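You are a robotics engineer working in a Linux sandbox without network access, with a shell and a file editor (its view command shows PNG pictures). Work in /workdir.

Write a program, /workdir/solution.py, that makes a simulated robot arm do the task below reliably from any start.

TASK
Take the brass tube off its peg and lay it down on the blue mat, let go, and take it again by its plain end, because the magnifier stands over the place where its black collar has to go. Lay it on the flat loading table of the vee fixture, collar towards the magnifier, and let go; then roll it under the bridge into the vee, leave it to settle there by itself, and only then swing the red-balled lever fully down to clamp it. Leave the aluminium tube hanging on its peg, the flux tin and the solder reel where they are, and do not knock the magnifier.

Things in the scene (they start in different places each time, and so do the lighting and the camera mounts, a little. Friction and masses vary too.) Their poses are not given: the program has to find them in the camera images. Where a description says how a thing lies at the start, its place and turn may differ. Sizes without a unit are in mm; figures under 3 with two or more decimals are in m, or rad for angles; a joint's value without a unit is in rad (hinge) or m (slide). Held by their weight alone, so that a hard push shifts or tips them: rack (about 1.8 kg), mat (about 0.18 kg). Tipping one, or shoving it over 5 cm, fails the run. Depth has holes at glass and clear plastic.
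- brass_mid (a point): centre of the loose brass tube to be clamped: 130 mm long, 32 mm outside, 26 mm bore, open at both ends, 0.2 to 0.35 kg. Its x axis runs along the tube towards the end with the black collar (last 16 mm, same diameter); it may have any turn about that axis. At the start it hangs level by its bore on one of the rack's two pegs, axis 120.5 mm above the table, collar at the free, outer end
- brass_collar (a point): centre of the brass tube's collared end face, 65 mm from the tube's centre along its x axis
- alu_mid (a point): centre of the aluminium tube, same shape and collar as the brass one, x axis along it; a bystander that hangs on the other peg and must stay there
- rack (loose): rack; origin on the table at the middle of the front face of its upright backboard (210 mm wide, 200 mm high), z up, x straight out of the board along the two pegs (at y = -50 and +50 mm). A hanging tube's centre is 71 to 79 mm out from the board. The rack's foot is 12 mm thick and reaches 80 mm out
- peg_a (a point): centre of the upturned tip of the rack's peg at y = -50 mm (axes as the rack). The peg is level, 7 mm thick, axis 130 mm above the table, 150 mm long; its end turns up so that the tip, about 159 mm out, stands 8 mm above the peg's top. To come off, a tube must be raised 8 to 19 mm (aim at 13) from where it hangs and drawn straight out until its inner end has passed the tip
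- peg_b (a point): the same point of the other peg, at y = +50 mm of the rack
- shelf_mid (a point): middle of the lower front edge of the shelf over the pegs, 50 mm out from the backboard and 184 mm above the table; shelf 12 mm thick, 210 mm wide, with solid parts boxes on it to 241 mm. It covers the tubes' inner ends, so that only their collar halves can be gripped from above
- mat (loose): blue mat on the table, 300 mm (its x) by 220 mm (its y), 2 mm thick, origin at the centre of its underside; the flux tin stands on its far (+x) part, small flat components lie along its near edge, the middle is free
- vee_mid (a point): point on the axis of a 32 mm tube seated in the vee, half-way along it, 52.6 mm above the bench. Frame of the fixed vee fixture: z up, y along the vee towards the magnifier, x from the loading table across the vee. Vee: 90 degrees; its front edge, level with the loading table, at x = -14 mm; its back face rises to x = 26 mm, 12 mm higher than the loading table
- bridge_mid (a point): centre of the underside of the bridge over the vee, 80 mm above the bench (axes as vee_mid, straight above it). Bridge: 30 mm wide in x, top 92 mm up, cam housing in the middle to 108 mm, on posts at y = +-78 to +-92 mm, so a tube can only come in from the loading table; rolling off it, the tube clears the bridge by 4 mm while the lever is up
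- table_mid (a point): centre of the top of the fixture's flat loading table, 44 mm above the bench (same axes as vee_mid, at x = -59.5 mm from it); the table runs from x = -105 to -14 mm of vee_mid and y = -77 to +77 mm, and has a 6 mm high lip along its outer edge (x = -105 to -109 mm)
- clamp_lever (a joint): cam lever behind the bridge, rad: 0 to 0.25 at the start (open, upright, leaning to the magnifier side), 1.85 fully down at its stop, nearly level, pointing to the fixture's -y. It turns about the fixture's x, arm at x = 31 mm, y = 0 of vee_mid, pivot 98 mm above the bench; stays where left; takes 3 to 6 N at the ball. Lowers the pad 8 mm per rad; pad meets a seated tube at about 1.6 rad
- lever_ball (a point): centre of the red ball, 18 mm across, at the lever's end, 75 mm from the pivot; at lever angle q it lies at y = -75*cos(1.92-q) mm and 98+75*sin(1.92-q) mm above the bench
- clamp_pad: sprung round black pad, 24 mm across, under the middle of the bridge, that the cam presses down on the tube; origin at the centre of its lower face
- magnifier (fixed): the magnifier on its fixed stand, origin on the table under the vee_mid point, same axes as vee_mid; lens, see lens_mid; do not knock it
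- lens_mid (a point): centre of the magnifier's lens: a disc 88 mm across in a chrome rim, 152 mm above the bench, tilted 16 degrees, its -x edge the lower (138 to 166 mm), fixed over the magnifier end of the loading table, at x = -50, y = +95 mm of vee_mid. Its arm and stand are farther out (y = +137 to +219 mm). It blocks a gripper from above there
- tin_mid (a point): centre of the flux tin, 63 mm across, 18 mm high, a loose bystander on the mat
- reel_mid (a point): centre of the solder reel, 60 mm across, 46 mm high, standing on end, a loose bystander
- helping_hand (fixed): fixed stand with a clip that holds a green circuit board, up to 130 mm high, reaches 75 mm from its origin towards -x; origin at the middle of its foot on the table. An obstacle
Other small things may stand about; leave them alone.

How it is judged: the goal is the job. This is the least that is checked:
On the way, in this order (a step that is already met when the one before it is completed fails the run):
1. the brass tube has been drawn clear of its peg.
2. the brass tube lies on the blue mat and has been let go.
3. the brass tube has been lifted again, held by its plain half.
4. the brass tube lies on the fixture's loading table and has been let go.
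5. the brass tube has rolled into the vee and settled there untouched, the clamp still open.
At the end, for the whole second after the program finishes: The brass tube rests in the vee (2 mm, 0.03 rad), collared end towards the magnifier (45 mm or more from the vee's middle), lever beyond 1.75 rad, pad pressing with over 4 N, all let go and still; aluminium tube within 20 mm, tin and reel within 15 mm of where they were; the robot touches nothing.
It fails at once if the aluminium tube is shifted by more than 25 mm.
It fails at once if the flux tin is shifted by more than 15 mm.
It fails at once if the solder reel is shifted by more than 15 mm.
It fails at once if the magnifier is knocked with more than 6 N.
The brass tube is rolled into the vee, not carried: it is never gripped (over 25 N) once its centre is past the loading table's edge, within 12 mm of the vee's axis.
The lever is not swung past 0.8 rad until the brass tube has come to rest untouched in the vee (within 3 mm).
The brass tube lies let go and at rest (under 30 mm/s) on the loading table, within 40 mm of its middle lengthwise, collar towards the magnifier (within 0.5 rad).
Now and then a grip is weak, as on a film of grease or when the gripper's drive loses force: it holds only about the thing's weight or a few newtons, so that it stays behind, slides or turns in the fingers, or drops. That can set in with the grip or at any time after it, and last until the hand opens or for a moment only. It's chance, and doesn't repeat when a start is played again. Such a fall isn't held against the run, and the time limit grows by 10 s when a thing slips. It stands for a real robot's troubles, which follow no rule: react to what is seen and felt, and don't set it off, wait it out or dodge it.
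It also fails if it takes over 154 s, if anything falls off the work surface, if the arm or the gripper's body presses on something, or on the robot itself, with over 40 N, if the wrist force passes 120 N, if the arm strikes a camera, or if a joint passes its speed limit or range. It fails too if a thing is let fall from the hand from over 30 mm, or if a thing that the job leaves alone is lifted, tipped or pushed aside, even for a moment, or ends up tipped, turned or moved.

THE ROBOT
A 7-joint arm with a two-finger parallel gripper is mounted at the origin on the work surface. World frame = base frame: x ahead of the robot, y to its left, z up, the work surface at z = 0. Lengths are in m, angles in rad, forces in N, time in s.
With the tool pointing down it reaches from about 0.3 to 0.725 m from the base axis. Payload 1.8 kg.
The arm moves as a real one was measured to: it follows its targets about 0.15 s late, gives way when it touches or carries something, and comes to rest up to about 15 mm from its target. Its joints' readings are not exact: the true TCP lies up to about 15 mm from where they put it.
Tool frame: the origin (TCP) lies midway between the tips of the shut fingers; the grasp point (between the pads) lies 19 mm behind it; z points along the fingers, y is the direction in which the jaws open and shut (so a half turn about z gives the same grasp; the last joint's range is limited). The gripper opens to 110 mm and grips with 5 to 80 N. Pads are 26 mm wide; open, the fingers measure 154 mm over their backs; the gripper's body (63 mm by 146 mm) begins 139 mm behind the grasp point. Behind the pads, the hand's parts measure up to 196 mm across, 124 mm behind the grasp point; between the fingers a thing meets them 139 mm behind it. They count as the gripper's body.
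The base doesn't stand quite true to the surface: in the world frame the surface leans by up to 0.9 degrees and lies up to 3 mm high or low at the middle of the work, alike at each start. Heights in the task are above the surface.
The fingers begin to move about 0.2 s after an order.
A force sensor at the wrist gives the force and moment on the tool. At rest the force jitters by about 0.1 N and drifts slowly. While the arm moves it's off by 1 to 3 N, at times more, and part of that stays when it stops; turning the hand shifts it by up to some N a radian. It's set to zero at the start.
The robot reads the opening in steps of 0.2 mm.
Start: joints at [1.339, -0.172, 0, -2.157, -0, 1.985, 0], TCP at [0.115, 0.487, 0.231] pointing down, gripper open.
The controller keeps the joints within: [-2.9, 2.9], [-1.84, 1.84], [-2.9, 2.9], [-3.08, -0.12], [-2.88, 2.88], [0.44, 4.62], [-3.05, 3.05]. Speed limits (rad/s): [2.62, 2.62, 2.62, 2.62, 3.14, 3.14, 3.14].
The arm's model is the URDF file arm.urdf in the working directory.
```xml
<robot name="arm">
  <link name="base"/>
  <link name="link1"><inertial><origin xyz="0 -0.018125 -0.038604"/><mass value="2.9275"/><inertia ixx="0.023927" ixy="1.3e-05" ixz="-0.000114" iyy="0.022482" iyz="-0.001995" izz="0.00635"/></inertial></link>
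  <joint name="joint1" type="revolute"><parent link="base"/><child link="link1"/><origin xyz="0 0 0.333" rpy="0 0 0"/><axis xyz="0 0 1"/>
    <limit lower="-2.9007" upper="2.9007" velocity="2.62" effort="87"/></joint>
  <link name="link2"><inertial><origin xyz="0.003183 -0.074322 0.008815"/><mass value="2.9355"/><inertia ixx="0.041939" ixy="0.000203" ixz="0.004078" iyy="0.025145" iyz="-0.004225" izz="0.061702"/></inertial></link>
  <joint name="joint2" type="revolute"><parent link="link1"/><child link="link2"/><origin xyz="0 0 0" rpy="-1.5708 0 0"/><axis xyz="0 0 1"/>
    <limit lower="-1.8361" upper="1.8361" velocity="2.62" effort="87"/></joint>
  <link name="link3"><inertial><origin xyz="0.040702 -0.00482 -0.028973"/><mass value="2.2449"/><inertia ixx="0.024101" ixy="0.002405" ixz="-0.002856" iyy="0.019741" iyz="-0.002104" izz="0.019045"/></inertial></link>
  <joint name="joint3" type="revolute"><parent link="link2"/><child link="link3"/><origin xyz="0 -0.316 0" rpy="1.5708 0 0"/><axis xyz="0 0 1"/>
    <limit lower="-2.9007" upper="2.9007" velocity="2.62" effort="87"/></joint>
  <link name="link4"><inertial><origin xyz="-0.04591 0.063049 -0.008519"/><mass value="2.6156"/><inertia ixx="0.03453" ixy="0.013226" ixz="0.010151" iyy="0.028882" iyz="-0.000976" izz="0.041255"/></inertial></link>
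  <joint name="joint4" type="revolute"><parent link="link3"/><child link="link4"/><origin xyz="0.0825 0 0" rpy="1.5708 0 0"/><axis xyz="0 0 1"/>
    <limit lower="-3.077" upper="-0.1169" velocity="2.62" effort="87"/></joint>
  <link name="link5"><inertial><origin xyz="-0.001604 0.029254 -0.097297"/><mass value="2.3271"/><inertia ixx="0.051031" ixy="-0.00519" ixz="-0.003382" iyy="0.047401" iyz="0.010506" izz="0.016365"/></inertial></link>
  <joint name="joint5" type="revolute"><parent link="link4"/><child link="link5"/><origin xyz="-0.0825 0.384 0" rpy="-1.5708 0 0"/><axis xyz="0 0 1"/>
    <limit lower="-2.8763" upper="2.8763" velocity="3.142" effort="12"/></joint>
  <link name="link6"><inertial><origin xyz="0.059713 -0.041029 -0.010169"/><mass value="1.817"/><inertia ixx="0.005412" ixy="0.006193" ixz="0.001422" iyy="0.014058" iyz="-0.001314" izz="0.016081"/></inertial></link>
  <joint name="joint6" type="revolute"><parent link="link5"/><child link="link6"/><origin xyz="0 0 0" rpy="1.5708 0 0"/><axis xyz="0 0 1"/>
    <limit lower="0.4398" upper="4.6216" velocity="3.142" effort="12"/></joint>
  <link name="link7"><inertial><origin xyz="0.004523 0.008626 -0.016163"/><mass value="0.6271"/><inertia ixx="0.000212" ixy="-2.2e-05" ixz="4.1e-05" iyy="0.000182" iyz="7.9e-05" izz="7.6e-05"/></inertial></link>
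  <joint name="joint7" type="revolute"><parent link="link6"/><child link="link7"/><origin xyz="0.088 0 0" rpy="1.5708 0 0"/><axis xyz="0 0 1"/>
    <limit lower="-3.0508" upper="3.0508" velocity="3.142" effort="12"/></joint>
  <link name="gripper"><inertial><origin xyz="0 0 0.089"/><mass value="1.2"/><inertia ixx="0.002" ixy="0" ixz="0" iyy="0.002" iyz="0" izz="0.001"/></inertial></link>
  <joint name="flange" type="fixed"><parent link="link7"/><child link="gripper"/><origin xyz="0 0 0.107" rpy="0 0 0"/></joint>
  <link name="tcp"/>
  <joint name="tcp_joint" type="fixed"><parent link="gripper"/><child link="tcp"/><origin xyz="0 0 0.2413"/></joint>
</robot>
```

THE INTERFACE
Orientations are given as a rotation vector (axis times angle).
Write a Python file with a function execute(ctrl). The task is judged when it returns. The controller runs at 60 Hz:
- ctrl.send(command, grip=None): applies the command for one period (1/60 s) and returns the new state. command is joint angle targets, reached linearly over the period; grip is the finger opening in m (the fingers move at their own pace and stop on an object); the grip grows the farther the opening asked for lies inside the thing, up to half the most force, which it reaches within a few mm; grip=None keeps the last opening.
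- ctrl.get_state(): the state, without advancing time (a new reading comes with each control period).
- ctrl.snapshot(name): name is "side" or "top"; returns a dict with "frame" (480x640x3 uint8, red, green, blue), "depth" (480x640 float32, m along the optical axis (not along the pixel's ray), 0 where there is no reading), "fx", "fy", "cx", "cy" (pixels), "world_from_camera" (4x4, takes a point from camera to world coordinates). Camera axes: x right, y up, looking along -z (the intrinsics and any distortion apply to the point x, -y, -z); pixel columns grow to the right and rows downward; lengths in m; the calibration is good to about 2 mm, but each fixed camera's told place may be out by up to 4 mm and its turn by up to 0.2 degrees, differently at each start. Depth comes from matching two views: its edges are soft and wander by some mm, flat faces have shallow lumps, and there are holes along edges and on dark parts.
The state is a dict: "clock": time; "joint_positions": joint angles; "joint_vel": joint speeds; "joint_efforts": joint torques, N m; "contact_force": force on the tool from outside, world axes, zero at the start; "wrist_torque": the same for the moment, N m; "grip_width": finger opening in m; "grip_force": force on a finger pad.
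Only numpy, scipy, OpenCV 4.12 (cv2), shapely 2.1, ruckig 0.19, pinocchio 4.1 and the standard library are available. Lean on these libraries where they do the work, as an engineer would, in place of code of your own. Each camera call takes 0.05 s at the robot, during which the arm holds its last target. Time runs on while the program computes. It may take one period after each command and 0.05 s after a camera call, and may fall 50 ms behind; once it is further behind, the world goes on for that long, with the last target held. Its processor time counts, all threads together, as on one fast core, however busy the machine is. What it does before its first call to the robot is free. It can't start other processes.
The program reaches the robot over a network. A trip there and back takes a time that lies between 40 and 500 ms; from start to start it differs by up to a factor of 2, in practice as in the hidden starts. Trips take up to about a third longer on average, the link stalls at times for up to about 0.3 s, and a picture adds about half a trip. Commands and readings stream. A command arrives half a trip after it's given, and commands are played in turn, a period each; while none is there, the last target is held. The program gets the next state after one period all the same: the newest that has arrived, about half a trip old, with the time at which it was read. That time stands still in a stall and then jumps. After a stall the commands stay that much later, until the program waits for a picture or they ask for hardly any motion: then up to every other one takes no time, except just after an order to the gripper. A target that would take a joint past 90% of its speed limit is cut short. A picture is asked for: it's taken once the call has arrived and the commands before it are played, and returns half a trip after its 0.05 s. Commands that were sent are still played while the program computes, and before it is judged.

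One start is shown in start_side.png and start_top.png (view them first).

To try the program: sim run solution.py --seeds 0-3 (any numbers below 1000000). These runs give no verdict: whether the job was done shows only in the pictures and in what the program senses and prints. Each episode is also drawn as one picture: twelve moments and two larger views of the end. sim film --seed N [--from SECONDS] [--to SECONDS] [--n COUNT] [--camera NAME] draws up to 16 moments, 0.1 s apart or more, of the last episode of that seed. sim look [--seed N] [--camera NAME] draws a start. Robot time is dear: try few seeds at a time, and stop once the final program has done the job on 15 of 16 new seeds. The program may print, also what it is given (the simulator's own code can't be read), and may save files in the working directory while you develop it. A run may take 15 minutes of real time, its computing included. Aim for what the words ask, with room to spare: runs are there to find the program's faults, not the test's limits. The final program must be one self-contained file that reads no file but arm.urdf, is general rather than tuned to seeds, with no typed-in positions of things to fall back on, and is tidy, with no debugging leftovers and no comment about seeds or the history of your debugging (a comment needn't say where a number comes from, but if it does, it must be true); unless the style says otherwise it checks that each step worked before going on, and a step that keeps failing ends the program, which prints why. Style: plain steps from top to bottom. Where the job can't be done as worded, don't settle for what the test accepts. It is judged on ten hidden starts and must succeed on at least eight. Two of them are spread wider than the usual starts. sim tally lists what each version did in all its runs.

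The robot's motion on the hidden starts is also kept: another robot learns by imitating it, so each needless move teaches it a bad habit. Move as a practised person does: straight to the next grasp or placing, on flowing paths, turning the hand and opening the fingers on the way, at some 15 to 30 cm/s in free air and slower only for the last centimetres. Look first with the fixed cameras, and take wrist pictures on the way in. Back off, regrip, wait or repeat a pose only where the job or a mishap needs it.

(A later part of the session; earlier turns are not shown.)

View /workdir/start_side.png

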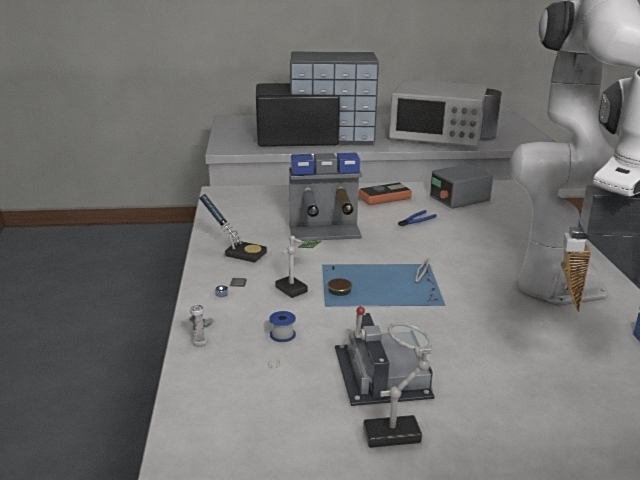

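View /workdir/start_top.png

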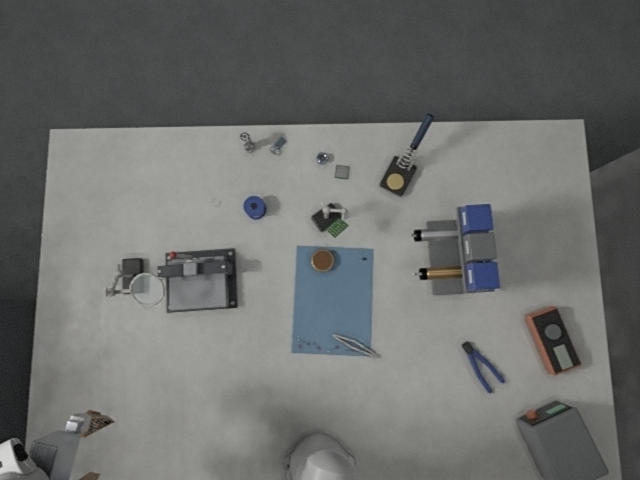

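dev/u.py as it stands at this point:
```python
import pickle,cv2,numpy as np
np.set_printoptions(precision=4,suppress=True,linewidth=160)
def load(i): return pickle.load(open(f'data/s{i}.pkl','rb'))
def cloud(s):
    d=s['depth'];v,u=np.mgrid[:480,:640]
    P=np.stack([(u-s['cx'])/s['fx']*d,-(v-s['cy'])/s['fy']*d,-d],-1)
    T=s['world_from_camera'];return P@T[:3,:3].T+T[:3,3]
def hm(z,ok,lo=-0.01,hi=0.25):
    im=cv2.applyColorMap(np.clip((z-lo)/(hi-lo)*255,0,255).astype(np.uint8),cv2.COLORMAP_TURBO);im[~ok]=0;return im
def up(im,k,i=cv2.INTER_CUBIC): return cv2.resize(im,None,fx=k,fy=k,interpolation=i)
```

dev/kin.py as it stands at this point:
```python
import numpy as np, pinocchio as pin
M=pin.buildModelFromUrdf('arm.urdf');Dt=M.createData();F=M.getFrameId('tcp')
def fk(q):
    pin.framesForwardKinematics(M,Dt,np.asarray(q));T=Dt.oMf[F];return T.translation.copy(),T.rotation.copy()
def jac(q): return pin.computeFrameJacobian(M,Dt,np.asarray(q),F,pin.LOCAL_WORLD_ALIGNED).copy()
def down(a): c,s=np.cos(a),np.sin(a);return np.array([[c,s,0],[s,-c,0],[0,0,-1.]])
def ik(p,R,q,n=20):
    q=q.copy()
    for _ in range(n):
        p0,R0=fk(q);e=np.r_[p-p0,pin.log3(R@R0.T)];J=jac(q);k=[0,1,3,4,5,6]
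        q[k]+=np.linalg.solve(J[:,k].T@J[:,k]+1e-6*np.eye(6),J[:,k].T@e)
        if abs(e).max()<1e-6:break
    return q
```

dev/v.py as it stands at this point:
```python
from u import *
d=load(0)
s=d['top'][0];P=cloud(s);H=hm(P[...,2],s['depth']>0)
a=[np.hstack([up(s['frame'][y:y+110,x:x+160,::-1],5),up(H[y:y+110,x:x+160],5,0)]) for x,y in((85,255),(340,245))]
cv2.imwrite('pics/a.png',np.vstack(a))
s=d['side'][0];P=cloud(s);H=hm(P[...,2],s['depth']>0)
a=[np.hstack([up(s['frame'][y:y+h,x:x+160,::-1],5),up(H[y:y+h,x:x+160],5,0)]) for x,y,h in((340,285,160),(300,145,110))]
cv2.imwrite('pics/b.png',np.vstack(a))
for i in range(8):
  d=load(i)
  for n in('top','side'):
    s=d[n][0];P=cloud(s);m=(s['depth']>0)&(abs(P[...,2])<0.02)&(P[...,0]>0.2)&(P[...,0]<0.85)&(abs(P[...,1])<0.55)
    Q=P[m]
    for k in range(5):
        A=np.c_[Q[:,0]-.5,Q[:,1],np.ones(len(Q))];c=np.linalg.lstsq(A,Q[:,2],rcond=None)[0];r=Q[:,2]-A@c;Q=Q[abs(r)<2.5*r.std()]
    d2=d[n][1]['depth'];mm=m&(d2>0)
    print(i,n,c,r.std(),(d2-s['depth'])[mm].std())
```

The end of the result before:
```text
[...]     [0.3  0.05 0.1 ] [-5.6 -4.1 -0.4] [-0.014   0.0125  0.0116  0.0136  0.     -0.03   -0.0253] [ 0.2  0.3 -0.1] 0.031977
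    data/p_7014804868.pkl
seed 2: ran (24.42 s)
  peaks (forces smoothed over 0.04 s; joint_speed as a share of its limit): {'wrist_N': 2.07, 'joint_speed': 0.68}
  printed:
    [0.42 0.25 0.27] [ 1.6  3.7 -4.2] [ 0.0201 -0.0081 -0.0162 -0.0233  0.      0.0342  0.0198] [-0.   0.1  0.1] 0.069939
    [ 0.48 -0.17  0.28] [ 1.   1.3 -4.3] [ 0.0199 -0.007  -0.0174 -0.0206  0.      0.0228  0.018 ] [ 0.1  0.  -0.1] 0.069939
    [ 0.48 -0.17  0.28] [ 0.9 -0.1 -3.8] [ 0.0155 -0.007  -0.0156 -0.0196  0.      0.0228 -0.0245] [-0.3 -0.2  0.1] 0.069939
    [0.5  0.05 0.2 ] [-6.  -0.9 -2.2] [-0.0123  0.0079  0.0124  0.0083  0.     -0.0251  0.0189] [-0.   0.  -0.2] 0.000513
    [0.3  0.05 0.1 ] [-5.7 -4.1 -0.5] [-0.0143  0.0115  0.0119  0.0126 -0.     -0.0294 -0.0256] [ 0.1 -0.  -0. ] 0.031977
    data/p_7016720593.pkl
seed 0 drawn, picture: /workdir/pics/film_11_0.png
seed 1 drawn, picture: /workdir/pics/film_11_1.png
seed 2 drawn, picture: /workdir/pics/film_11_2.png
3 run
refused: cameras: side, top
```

```bash
cd /workdir; mv data/p_7014772339.pkl data/p0.pkl; mv data/p_7014804868.pkl data/p1.pkl; mv data/p_7016720593.pkl data/p2.pkl
cat > dev/v.py <<'E'
from u import *
from kin import *
def proj(s,p):
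    T=s['world_from_camera'];c=(np.asarray(p)-T[:3,3])@T[:3,:3]
    return np.stack([s['cx']+s['fx']*c[...,0]/-c[...,2],s['cy']-s['fy']*c[...,1]/-c[...,2]],-1)
log,shots=pickle.load(open('data/p0.pkl','rb'))
for n in('side','top'):
  ims=[]
  for sh in shots:
    p,R=fk(sh['state']['joint_positions']);s=sh[n]
    c=proj(s,p-R[:,2]*.08).astype(int);fr=cv2.copyMakeBorder(s['frame'],100,100,100,100,0)
    x,y=c[0]+100-65,c[1]+100-65
    im=up(fr[y:y+130,x:x+130,::-1],5).copy();t=(proj(s,p)+100-[x,y]+.5)*5;cv2.circle(im,tuple(t.astype(int)),3,(0,255,0),-1);ims.append(im)
  cv2.imwrite(f'pics/{n}.png',np.vstack([np.hstack(ims[:3]),np.hstack(ims[3:])]))
E
python dev/v.py
```

View /workdir/pics/side.png

View /workdir/pics/top.png

View /workdir/pics/film_11_0.png

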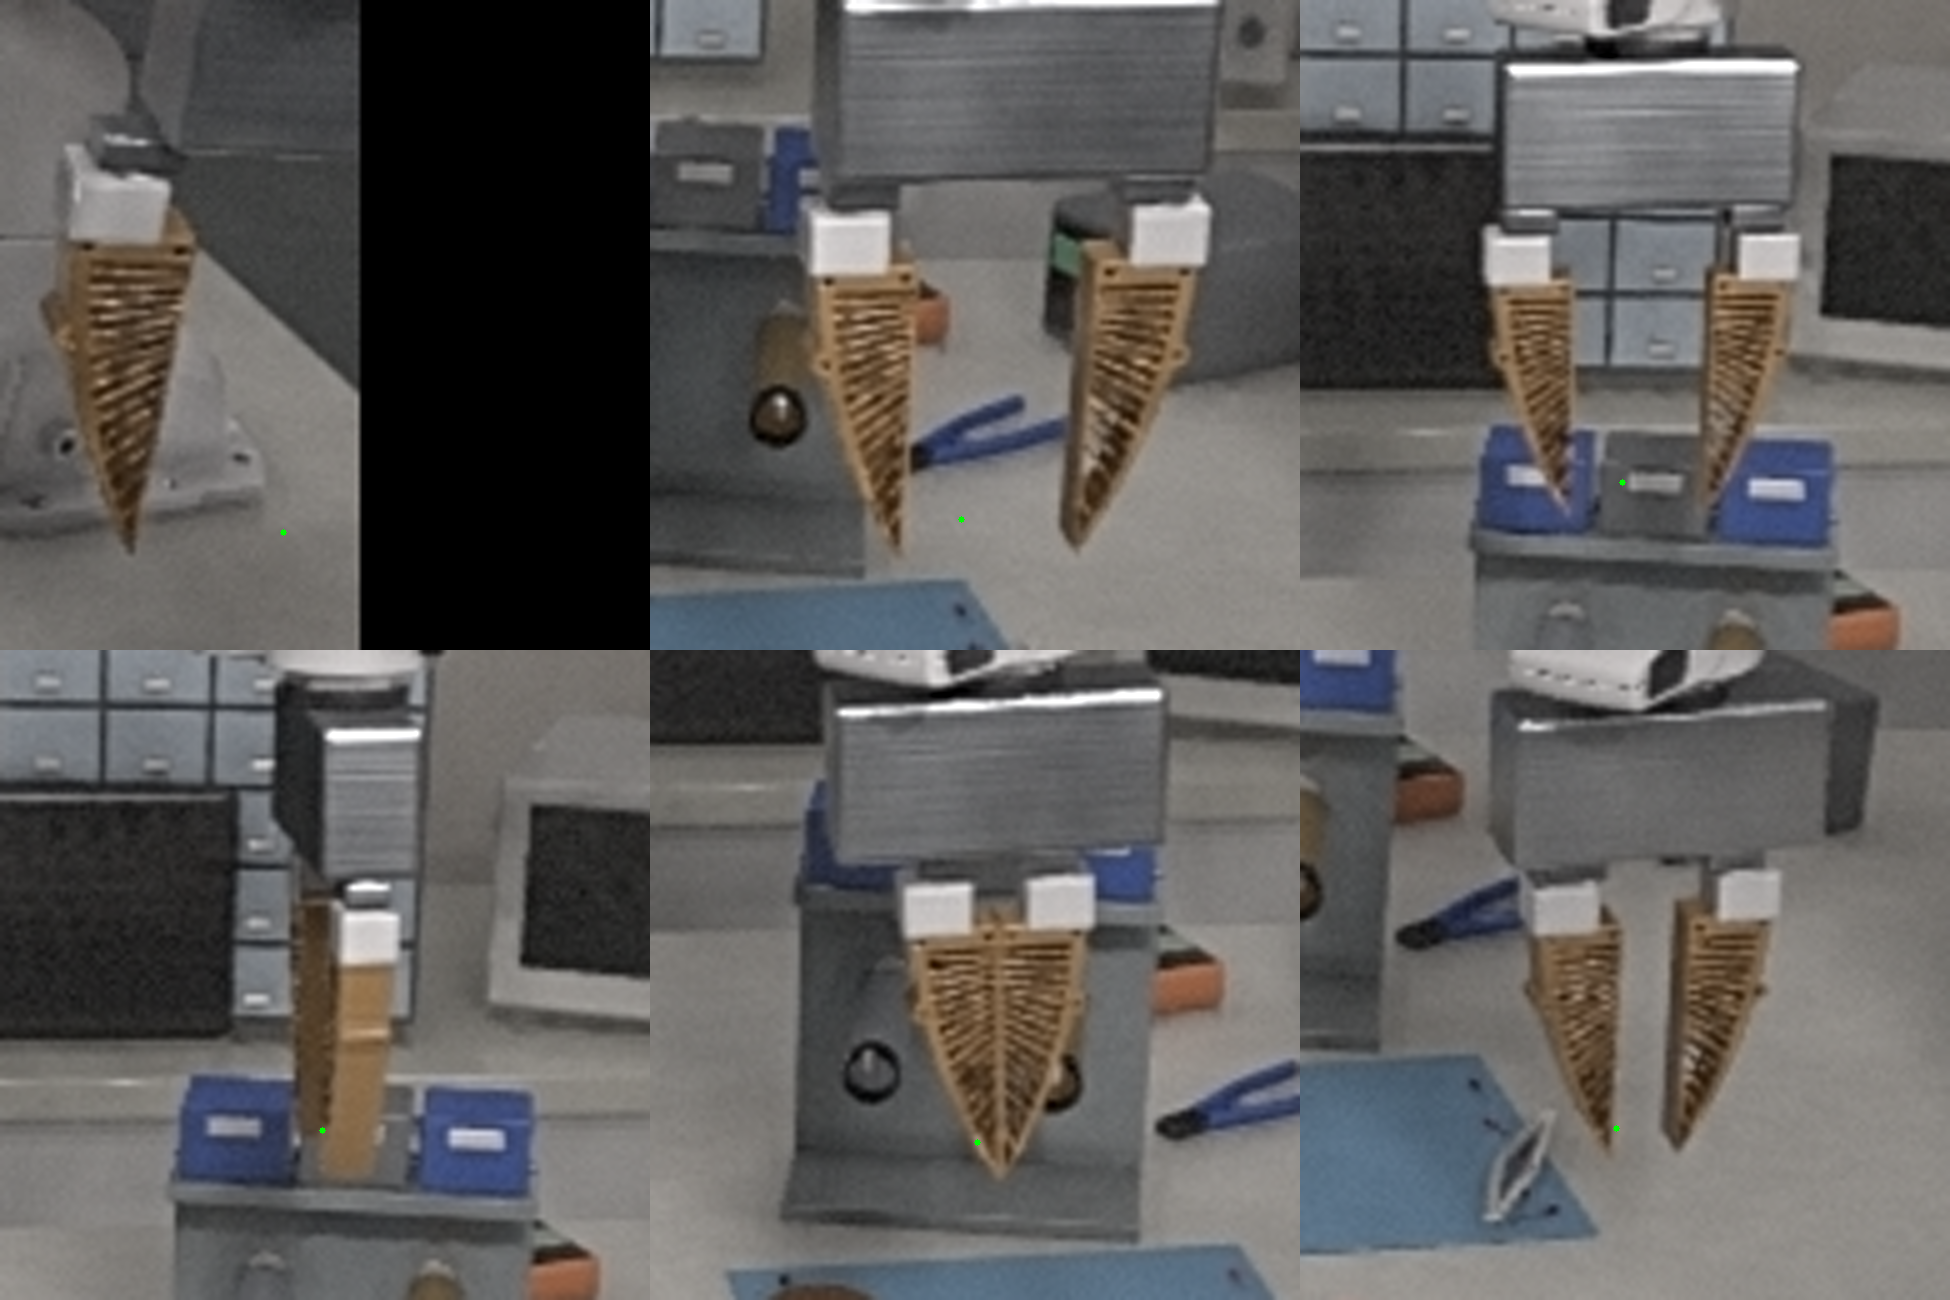

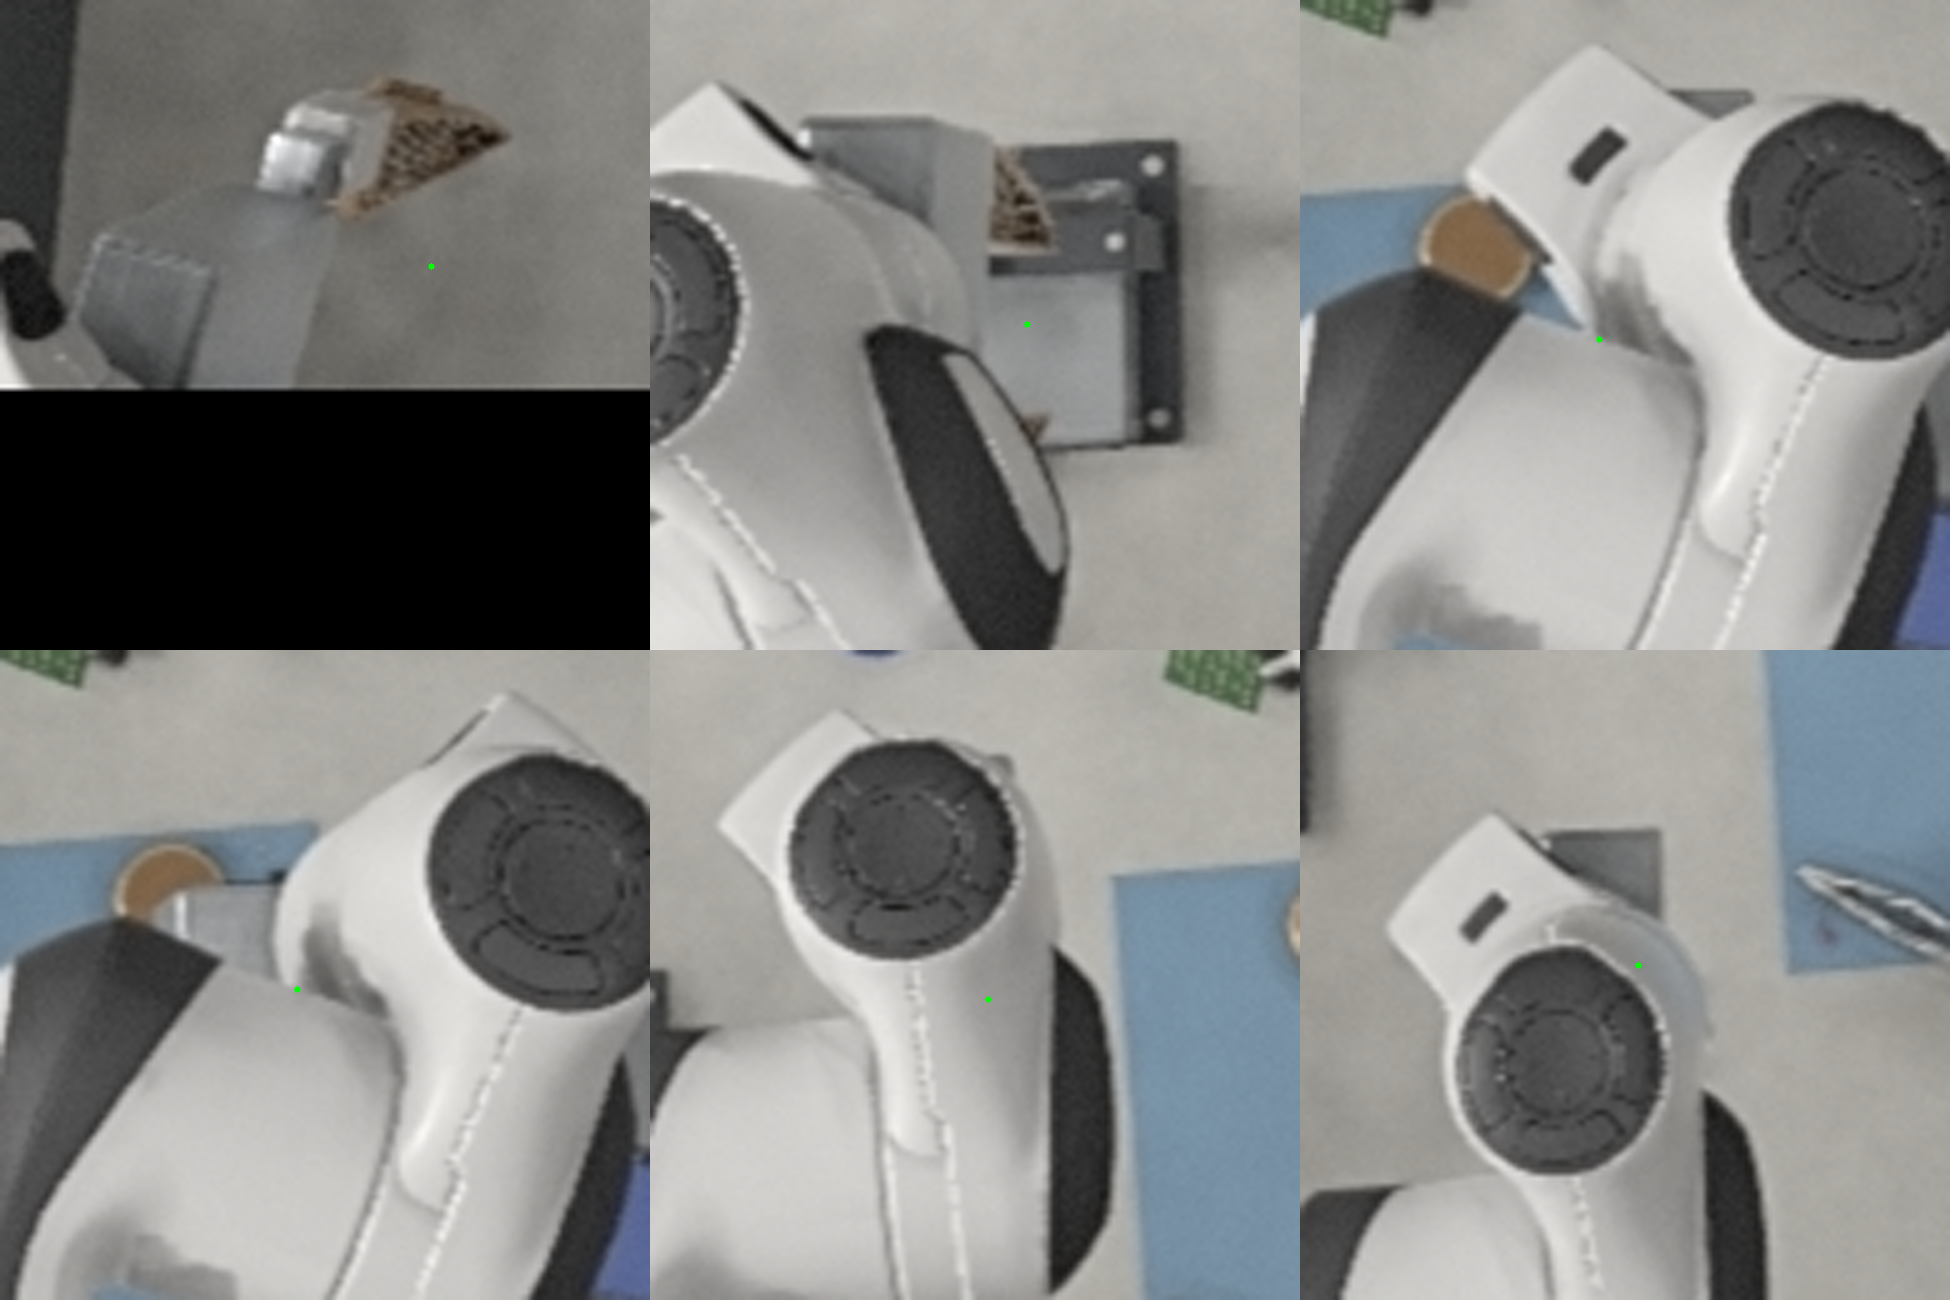

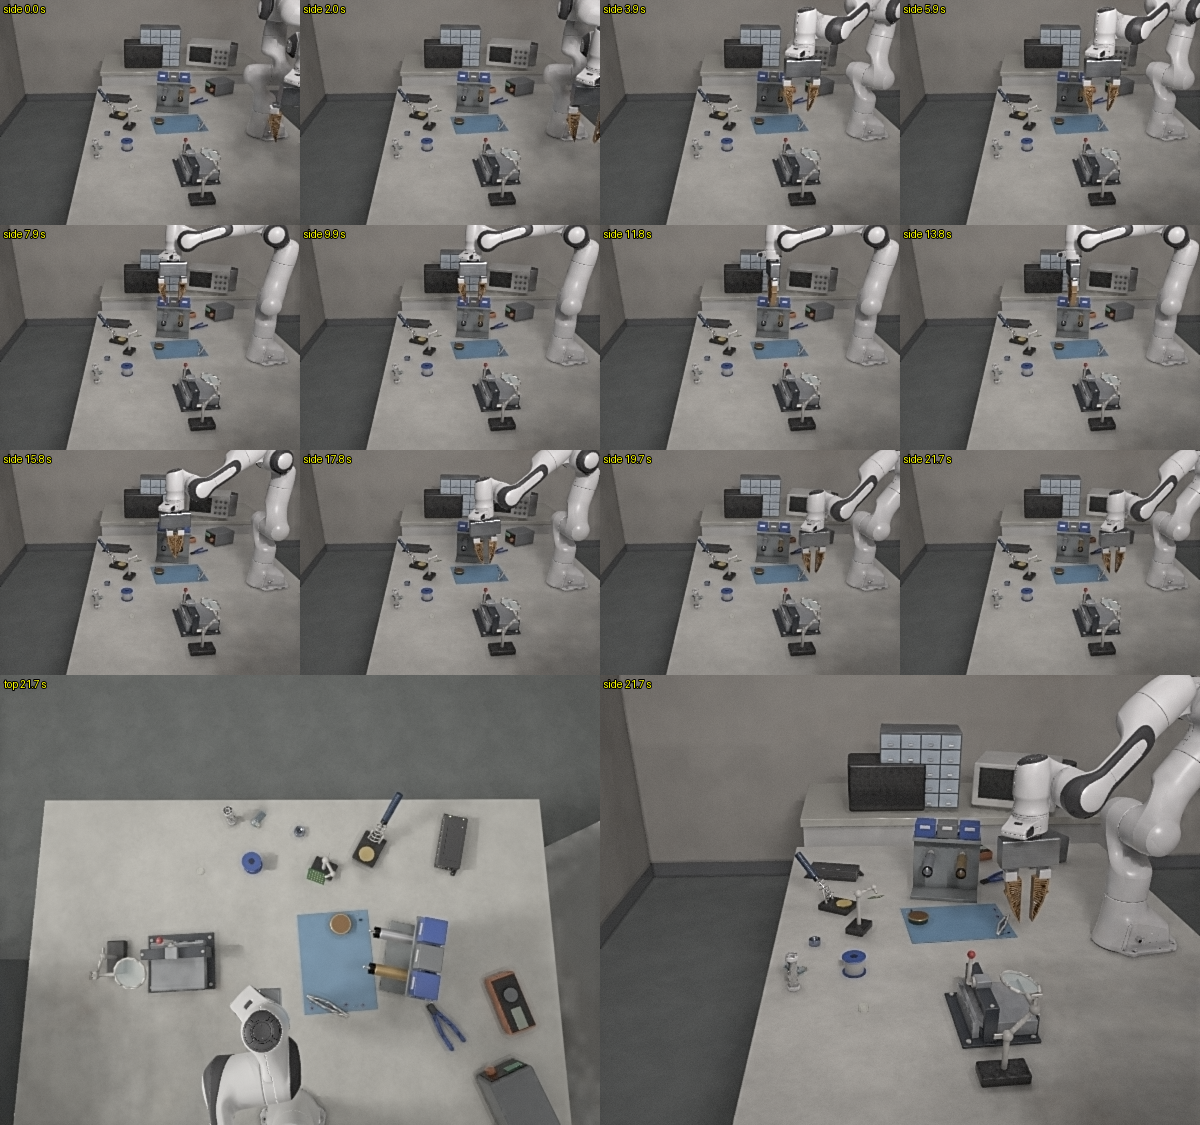

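```bash
cd /workdir; cat >> dev/u.py <<'E'
def proj(s,p):
    T=s['world_from_camera'];c=(np.asarray(p)-T[:3,3])@T[:3,:3]
    return np.stack([s['cx']+s['fx']*c[...,0]/-c[...,2],s['cy']-s['fy']*c[...,1]/-c[...,2]],-1)
def plot(name,t,panels,W=1600,H=200):
    cols=[(0,0,220),(0,160,0),(220,0,0),(0,0,0),(200,0,200),(0,180,200),(180,180,0)];out=[]
    for title,Y in panels:
        Y=np.asarray(Y,float).reshape(len(t),-1);im=np.full((H,W,3),255,np.uint8);lo,hi=np.nanmin(Y),np.nanmax(Y)+1e-9
        fx=lambda x:(x-t[0])/(t[-1]-t[0])*(W-1);fy=lambda y:H-5-(y-lo)/(hi-lo)*(H-10)
        for s in range(int(t[0])+1,int(t[-1])+1):
            cv2.line(im,(int(fx(s)),0),(int(fx(s)),H),(225,225,225));cv2.putText(im,str(s),(int(fx(s)),H-3),0,.35,(90,90,90))
        if lo<0<hi:cv2.line(im,(0,int(fy(0))),(W,int(fy(0))),(170,170,170))
        for k in range(Y.shape[1]):cv2.polylines(im,[np.c_[fx(t),fy(Y[:,k])].astype(np.int32)],False,cols[k%7],1,cv2.LINE_AA)
        cv2.putText(im,f'{title} [{lo:.4g},{hi:.4g}]',(5,15),0,.5,(0,0,0));im[-1]=0;out.append(im)
    cv2.imwrite(name,np.vstack(out))
E
cat > dev/v.py <<'E'
from u import *
from kin import *
log,shots=pickle.load(open('data/p0.pkl','rb'))
qc=np.array([l[0] for l in log]);q=np.array([l[2]['joint_positions'] for l in log]);t=np.array([l[2]['clock'] for l in log])
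tau=np.array([l[2]['joint_efforts'] for l in log]);g=np.array([pin.computeGeneralizedGravity(M,Dt,x).copy() for x in q])
print(np.round(t[:220]*60,1))
n=np.arange(len(t))/60
pc=np.array([fk(x)[0] for x in qc]);p=np.array([fk(x)[0] for x in q])
plot('pics/a.png',n,[('y',np.c_[pc[:,1],p[:,1]]),('x',np.c_[pc[:,0],p[:,0]]),('eq',np.clip(q-qc,-.05,.05)),('ep',np.clip(p-pc,-.015,.015)),('tau-g',tau-g),('F',[l[2]['contact_force'] for l in log]),('w',[[l[1],l[2]['grip_width']] for l in log])])
for sh in shots:
    s=sh['state'];x=s['joint_positions'];J=jac(x)
    K=J.T@np.diag([750]*3+[15]*3)@J+np.diag([40,30,50,25,35,25,10])
    print(K@(sh['q']-x),s['joint_efforts']-pin.computeGeneralizedGravity(M,Dt,x))
E
python dev/v.py
```

View /workdir/pics/a.png

```text
[ 63.5  64.5  65.5  66.5  67.5  68.5  69.5  70.5  71.5  72.5  73.5  74.5  74.5  74.5  75.   76.   77.   78.   79.   80.   81.   81.   82.   83.   84.   85.
  86.   87.   88.   93.   94.   94.5  95.   96.   97.   98.   99.  100.  101.  102.5 103.5 104.5 105.5 106.5 107.5 108.  108.  109.  110.  111.  112.  113.
 114.  115.  115.  116.  117.  118.  119.  120.  121.  123.5 124.5 125.5 126.5 127.5 128.5 128.5 128.5 129.5 130.5 131.5 132.5 133.5 134.5 138.5 139.5 140.5
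 141.5 142.  142.  142.  142.5 143.5 144.5 145.5 146.5 147.5 148.5 149.5 150.5 151.5 152.5 153.5 154.5 155.5 158.5 159.5 160.5 161.5 162.5 164.5 165.5 166.5
 167.5 168.5 170.  171.  172.  173.  174.  175.  176.  176.  176.  176.  176.5 177.5 178.5 179.5 180.5 181.5 182.5 185.5 186.5 187.5 188.5 189.5 191.5 192.5
 193.5 194.5 195.5 196.5 196.5 197.  198.  199.  200.  201.  202.  203.  205.5 206.5 207.5 208.5 209.5 210.  210.  210.  210.5 211.5 212.5 213.5 214.5 215.5
 216.5 220.  221.  222.  223.  223.5 223.5 223.5 224.5 225.5 226.5 227.5 228.5 229.5 232.  233.  234.  235.  236.  237.5 317.5 318.5 318.5 318.5 319.5 320.5
 321.5 322.5 323.5 324.5 326.5 327.5 328.5 329.5 330.5 331.5 333.  334.  335.  336.  337.  338.  340.  341.  342.  343.  344.  345.  345.5 345.5 346.  347.
 348.  349.  350.  351.  352.  354.  355.  356.  357.  358.  359.  359. ]
[-0.0017 -0.8099 -0.0019  0.6007 -0.0012  0.126  -0.0004] [ 0.1858 -0.8188  0.195   0.4433  0.0248  0.0308 -0.0691]
[-1.3375 -0.8414  0.288   0.863  -0.6178 -1.6703 -0.4343] [-0.7483 -1.0145  0.8476  1.886  -0.1455 -0.8144 -0.4983]
[-1.0515 -1.2969  0.6161  1.8252 -0.4207 -0.5239 -0.4146] [-0.612  -1.4685  1.0483  2.025  -0.1118 -0.3738 -0.4804]
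[-1.0343 -1.0656  0.37    1.479   0.0142 -0.6805  0.5584] [-0.6266 -1.2732  0.8075  1.7843  0.1221 -0.4198  0.5081]
[ 0.7845 -2.0204 -0.2816  2.9731 -0.0642  2.7053 -0.43  ] [ 0.8678 -1.6619 -0.1478  0.765  -0.0817  1.0486 -0.4874]
[ 0.9222 -1.9365 -0.6679  2.7678  0.7634  2.8373  0.565 ] [ 0.5988 -0.9303 -0.4912 -0.0573  0.2943  1.0527  0.4944]
```

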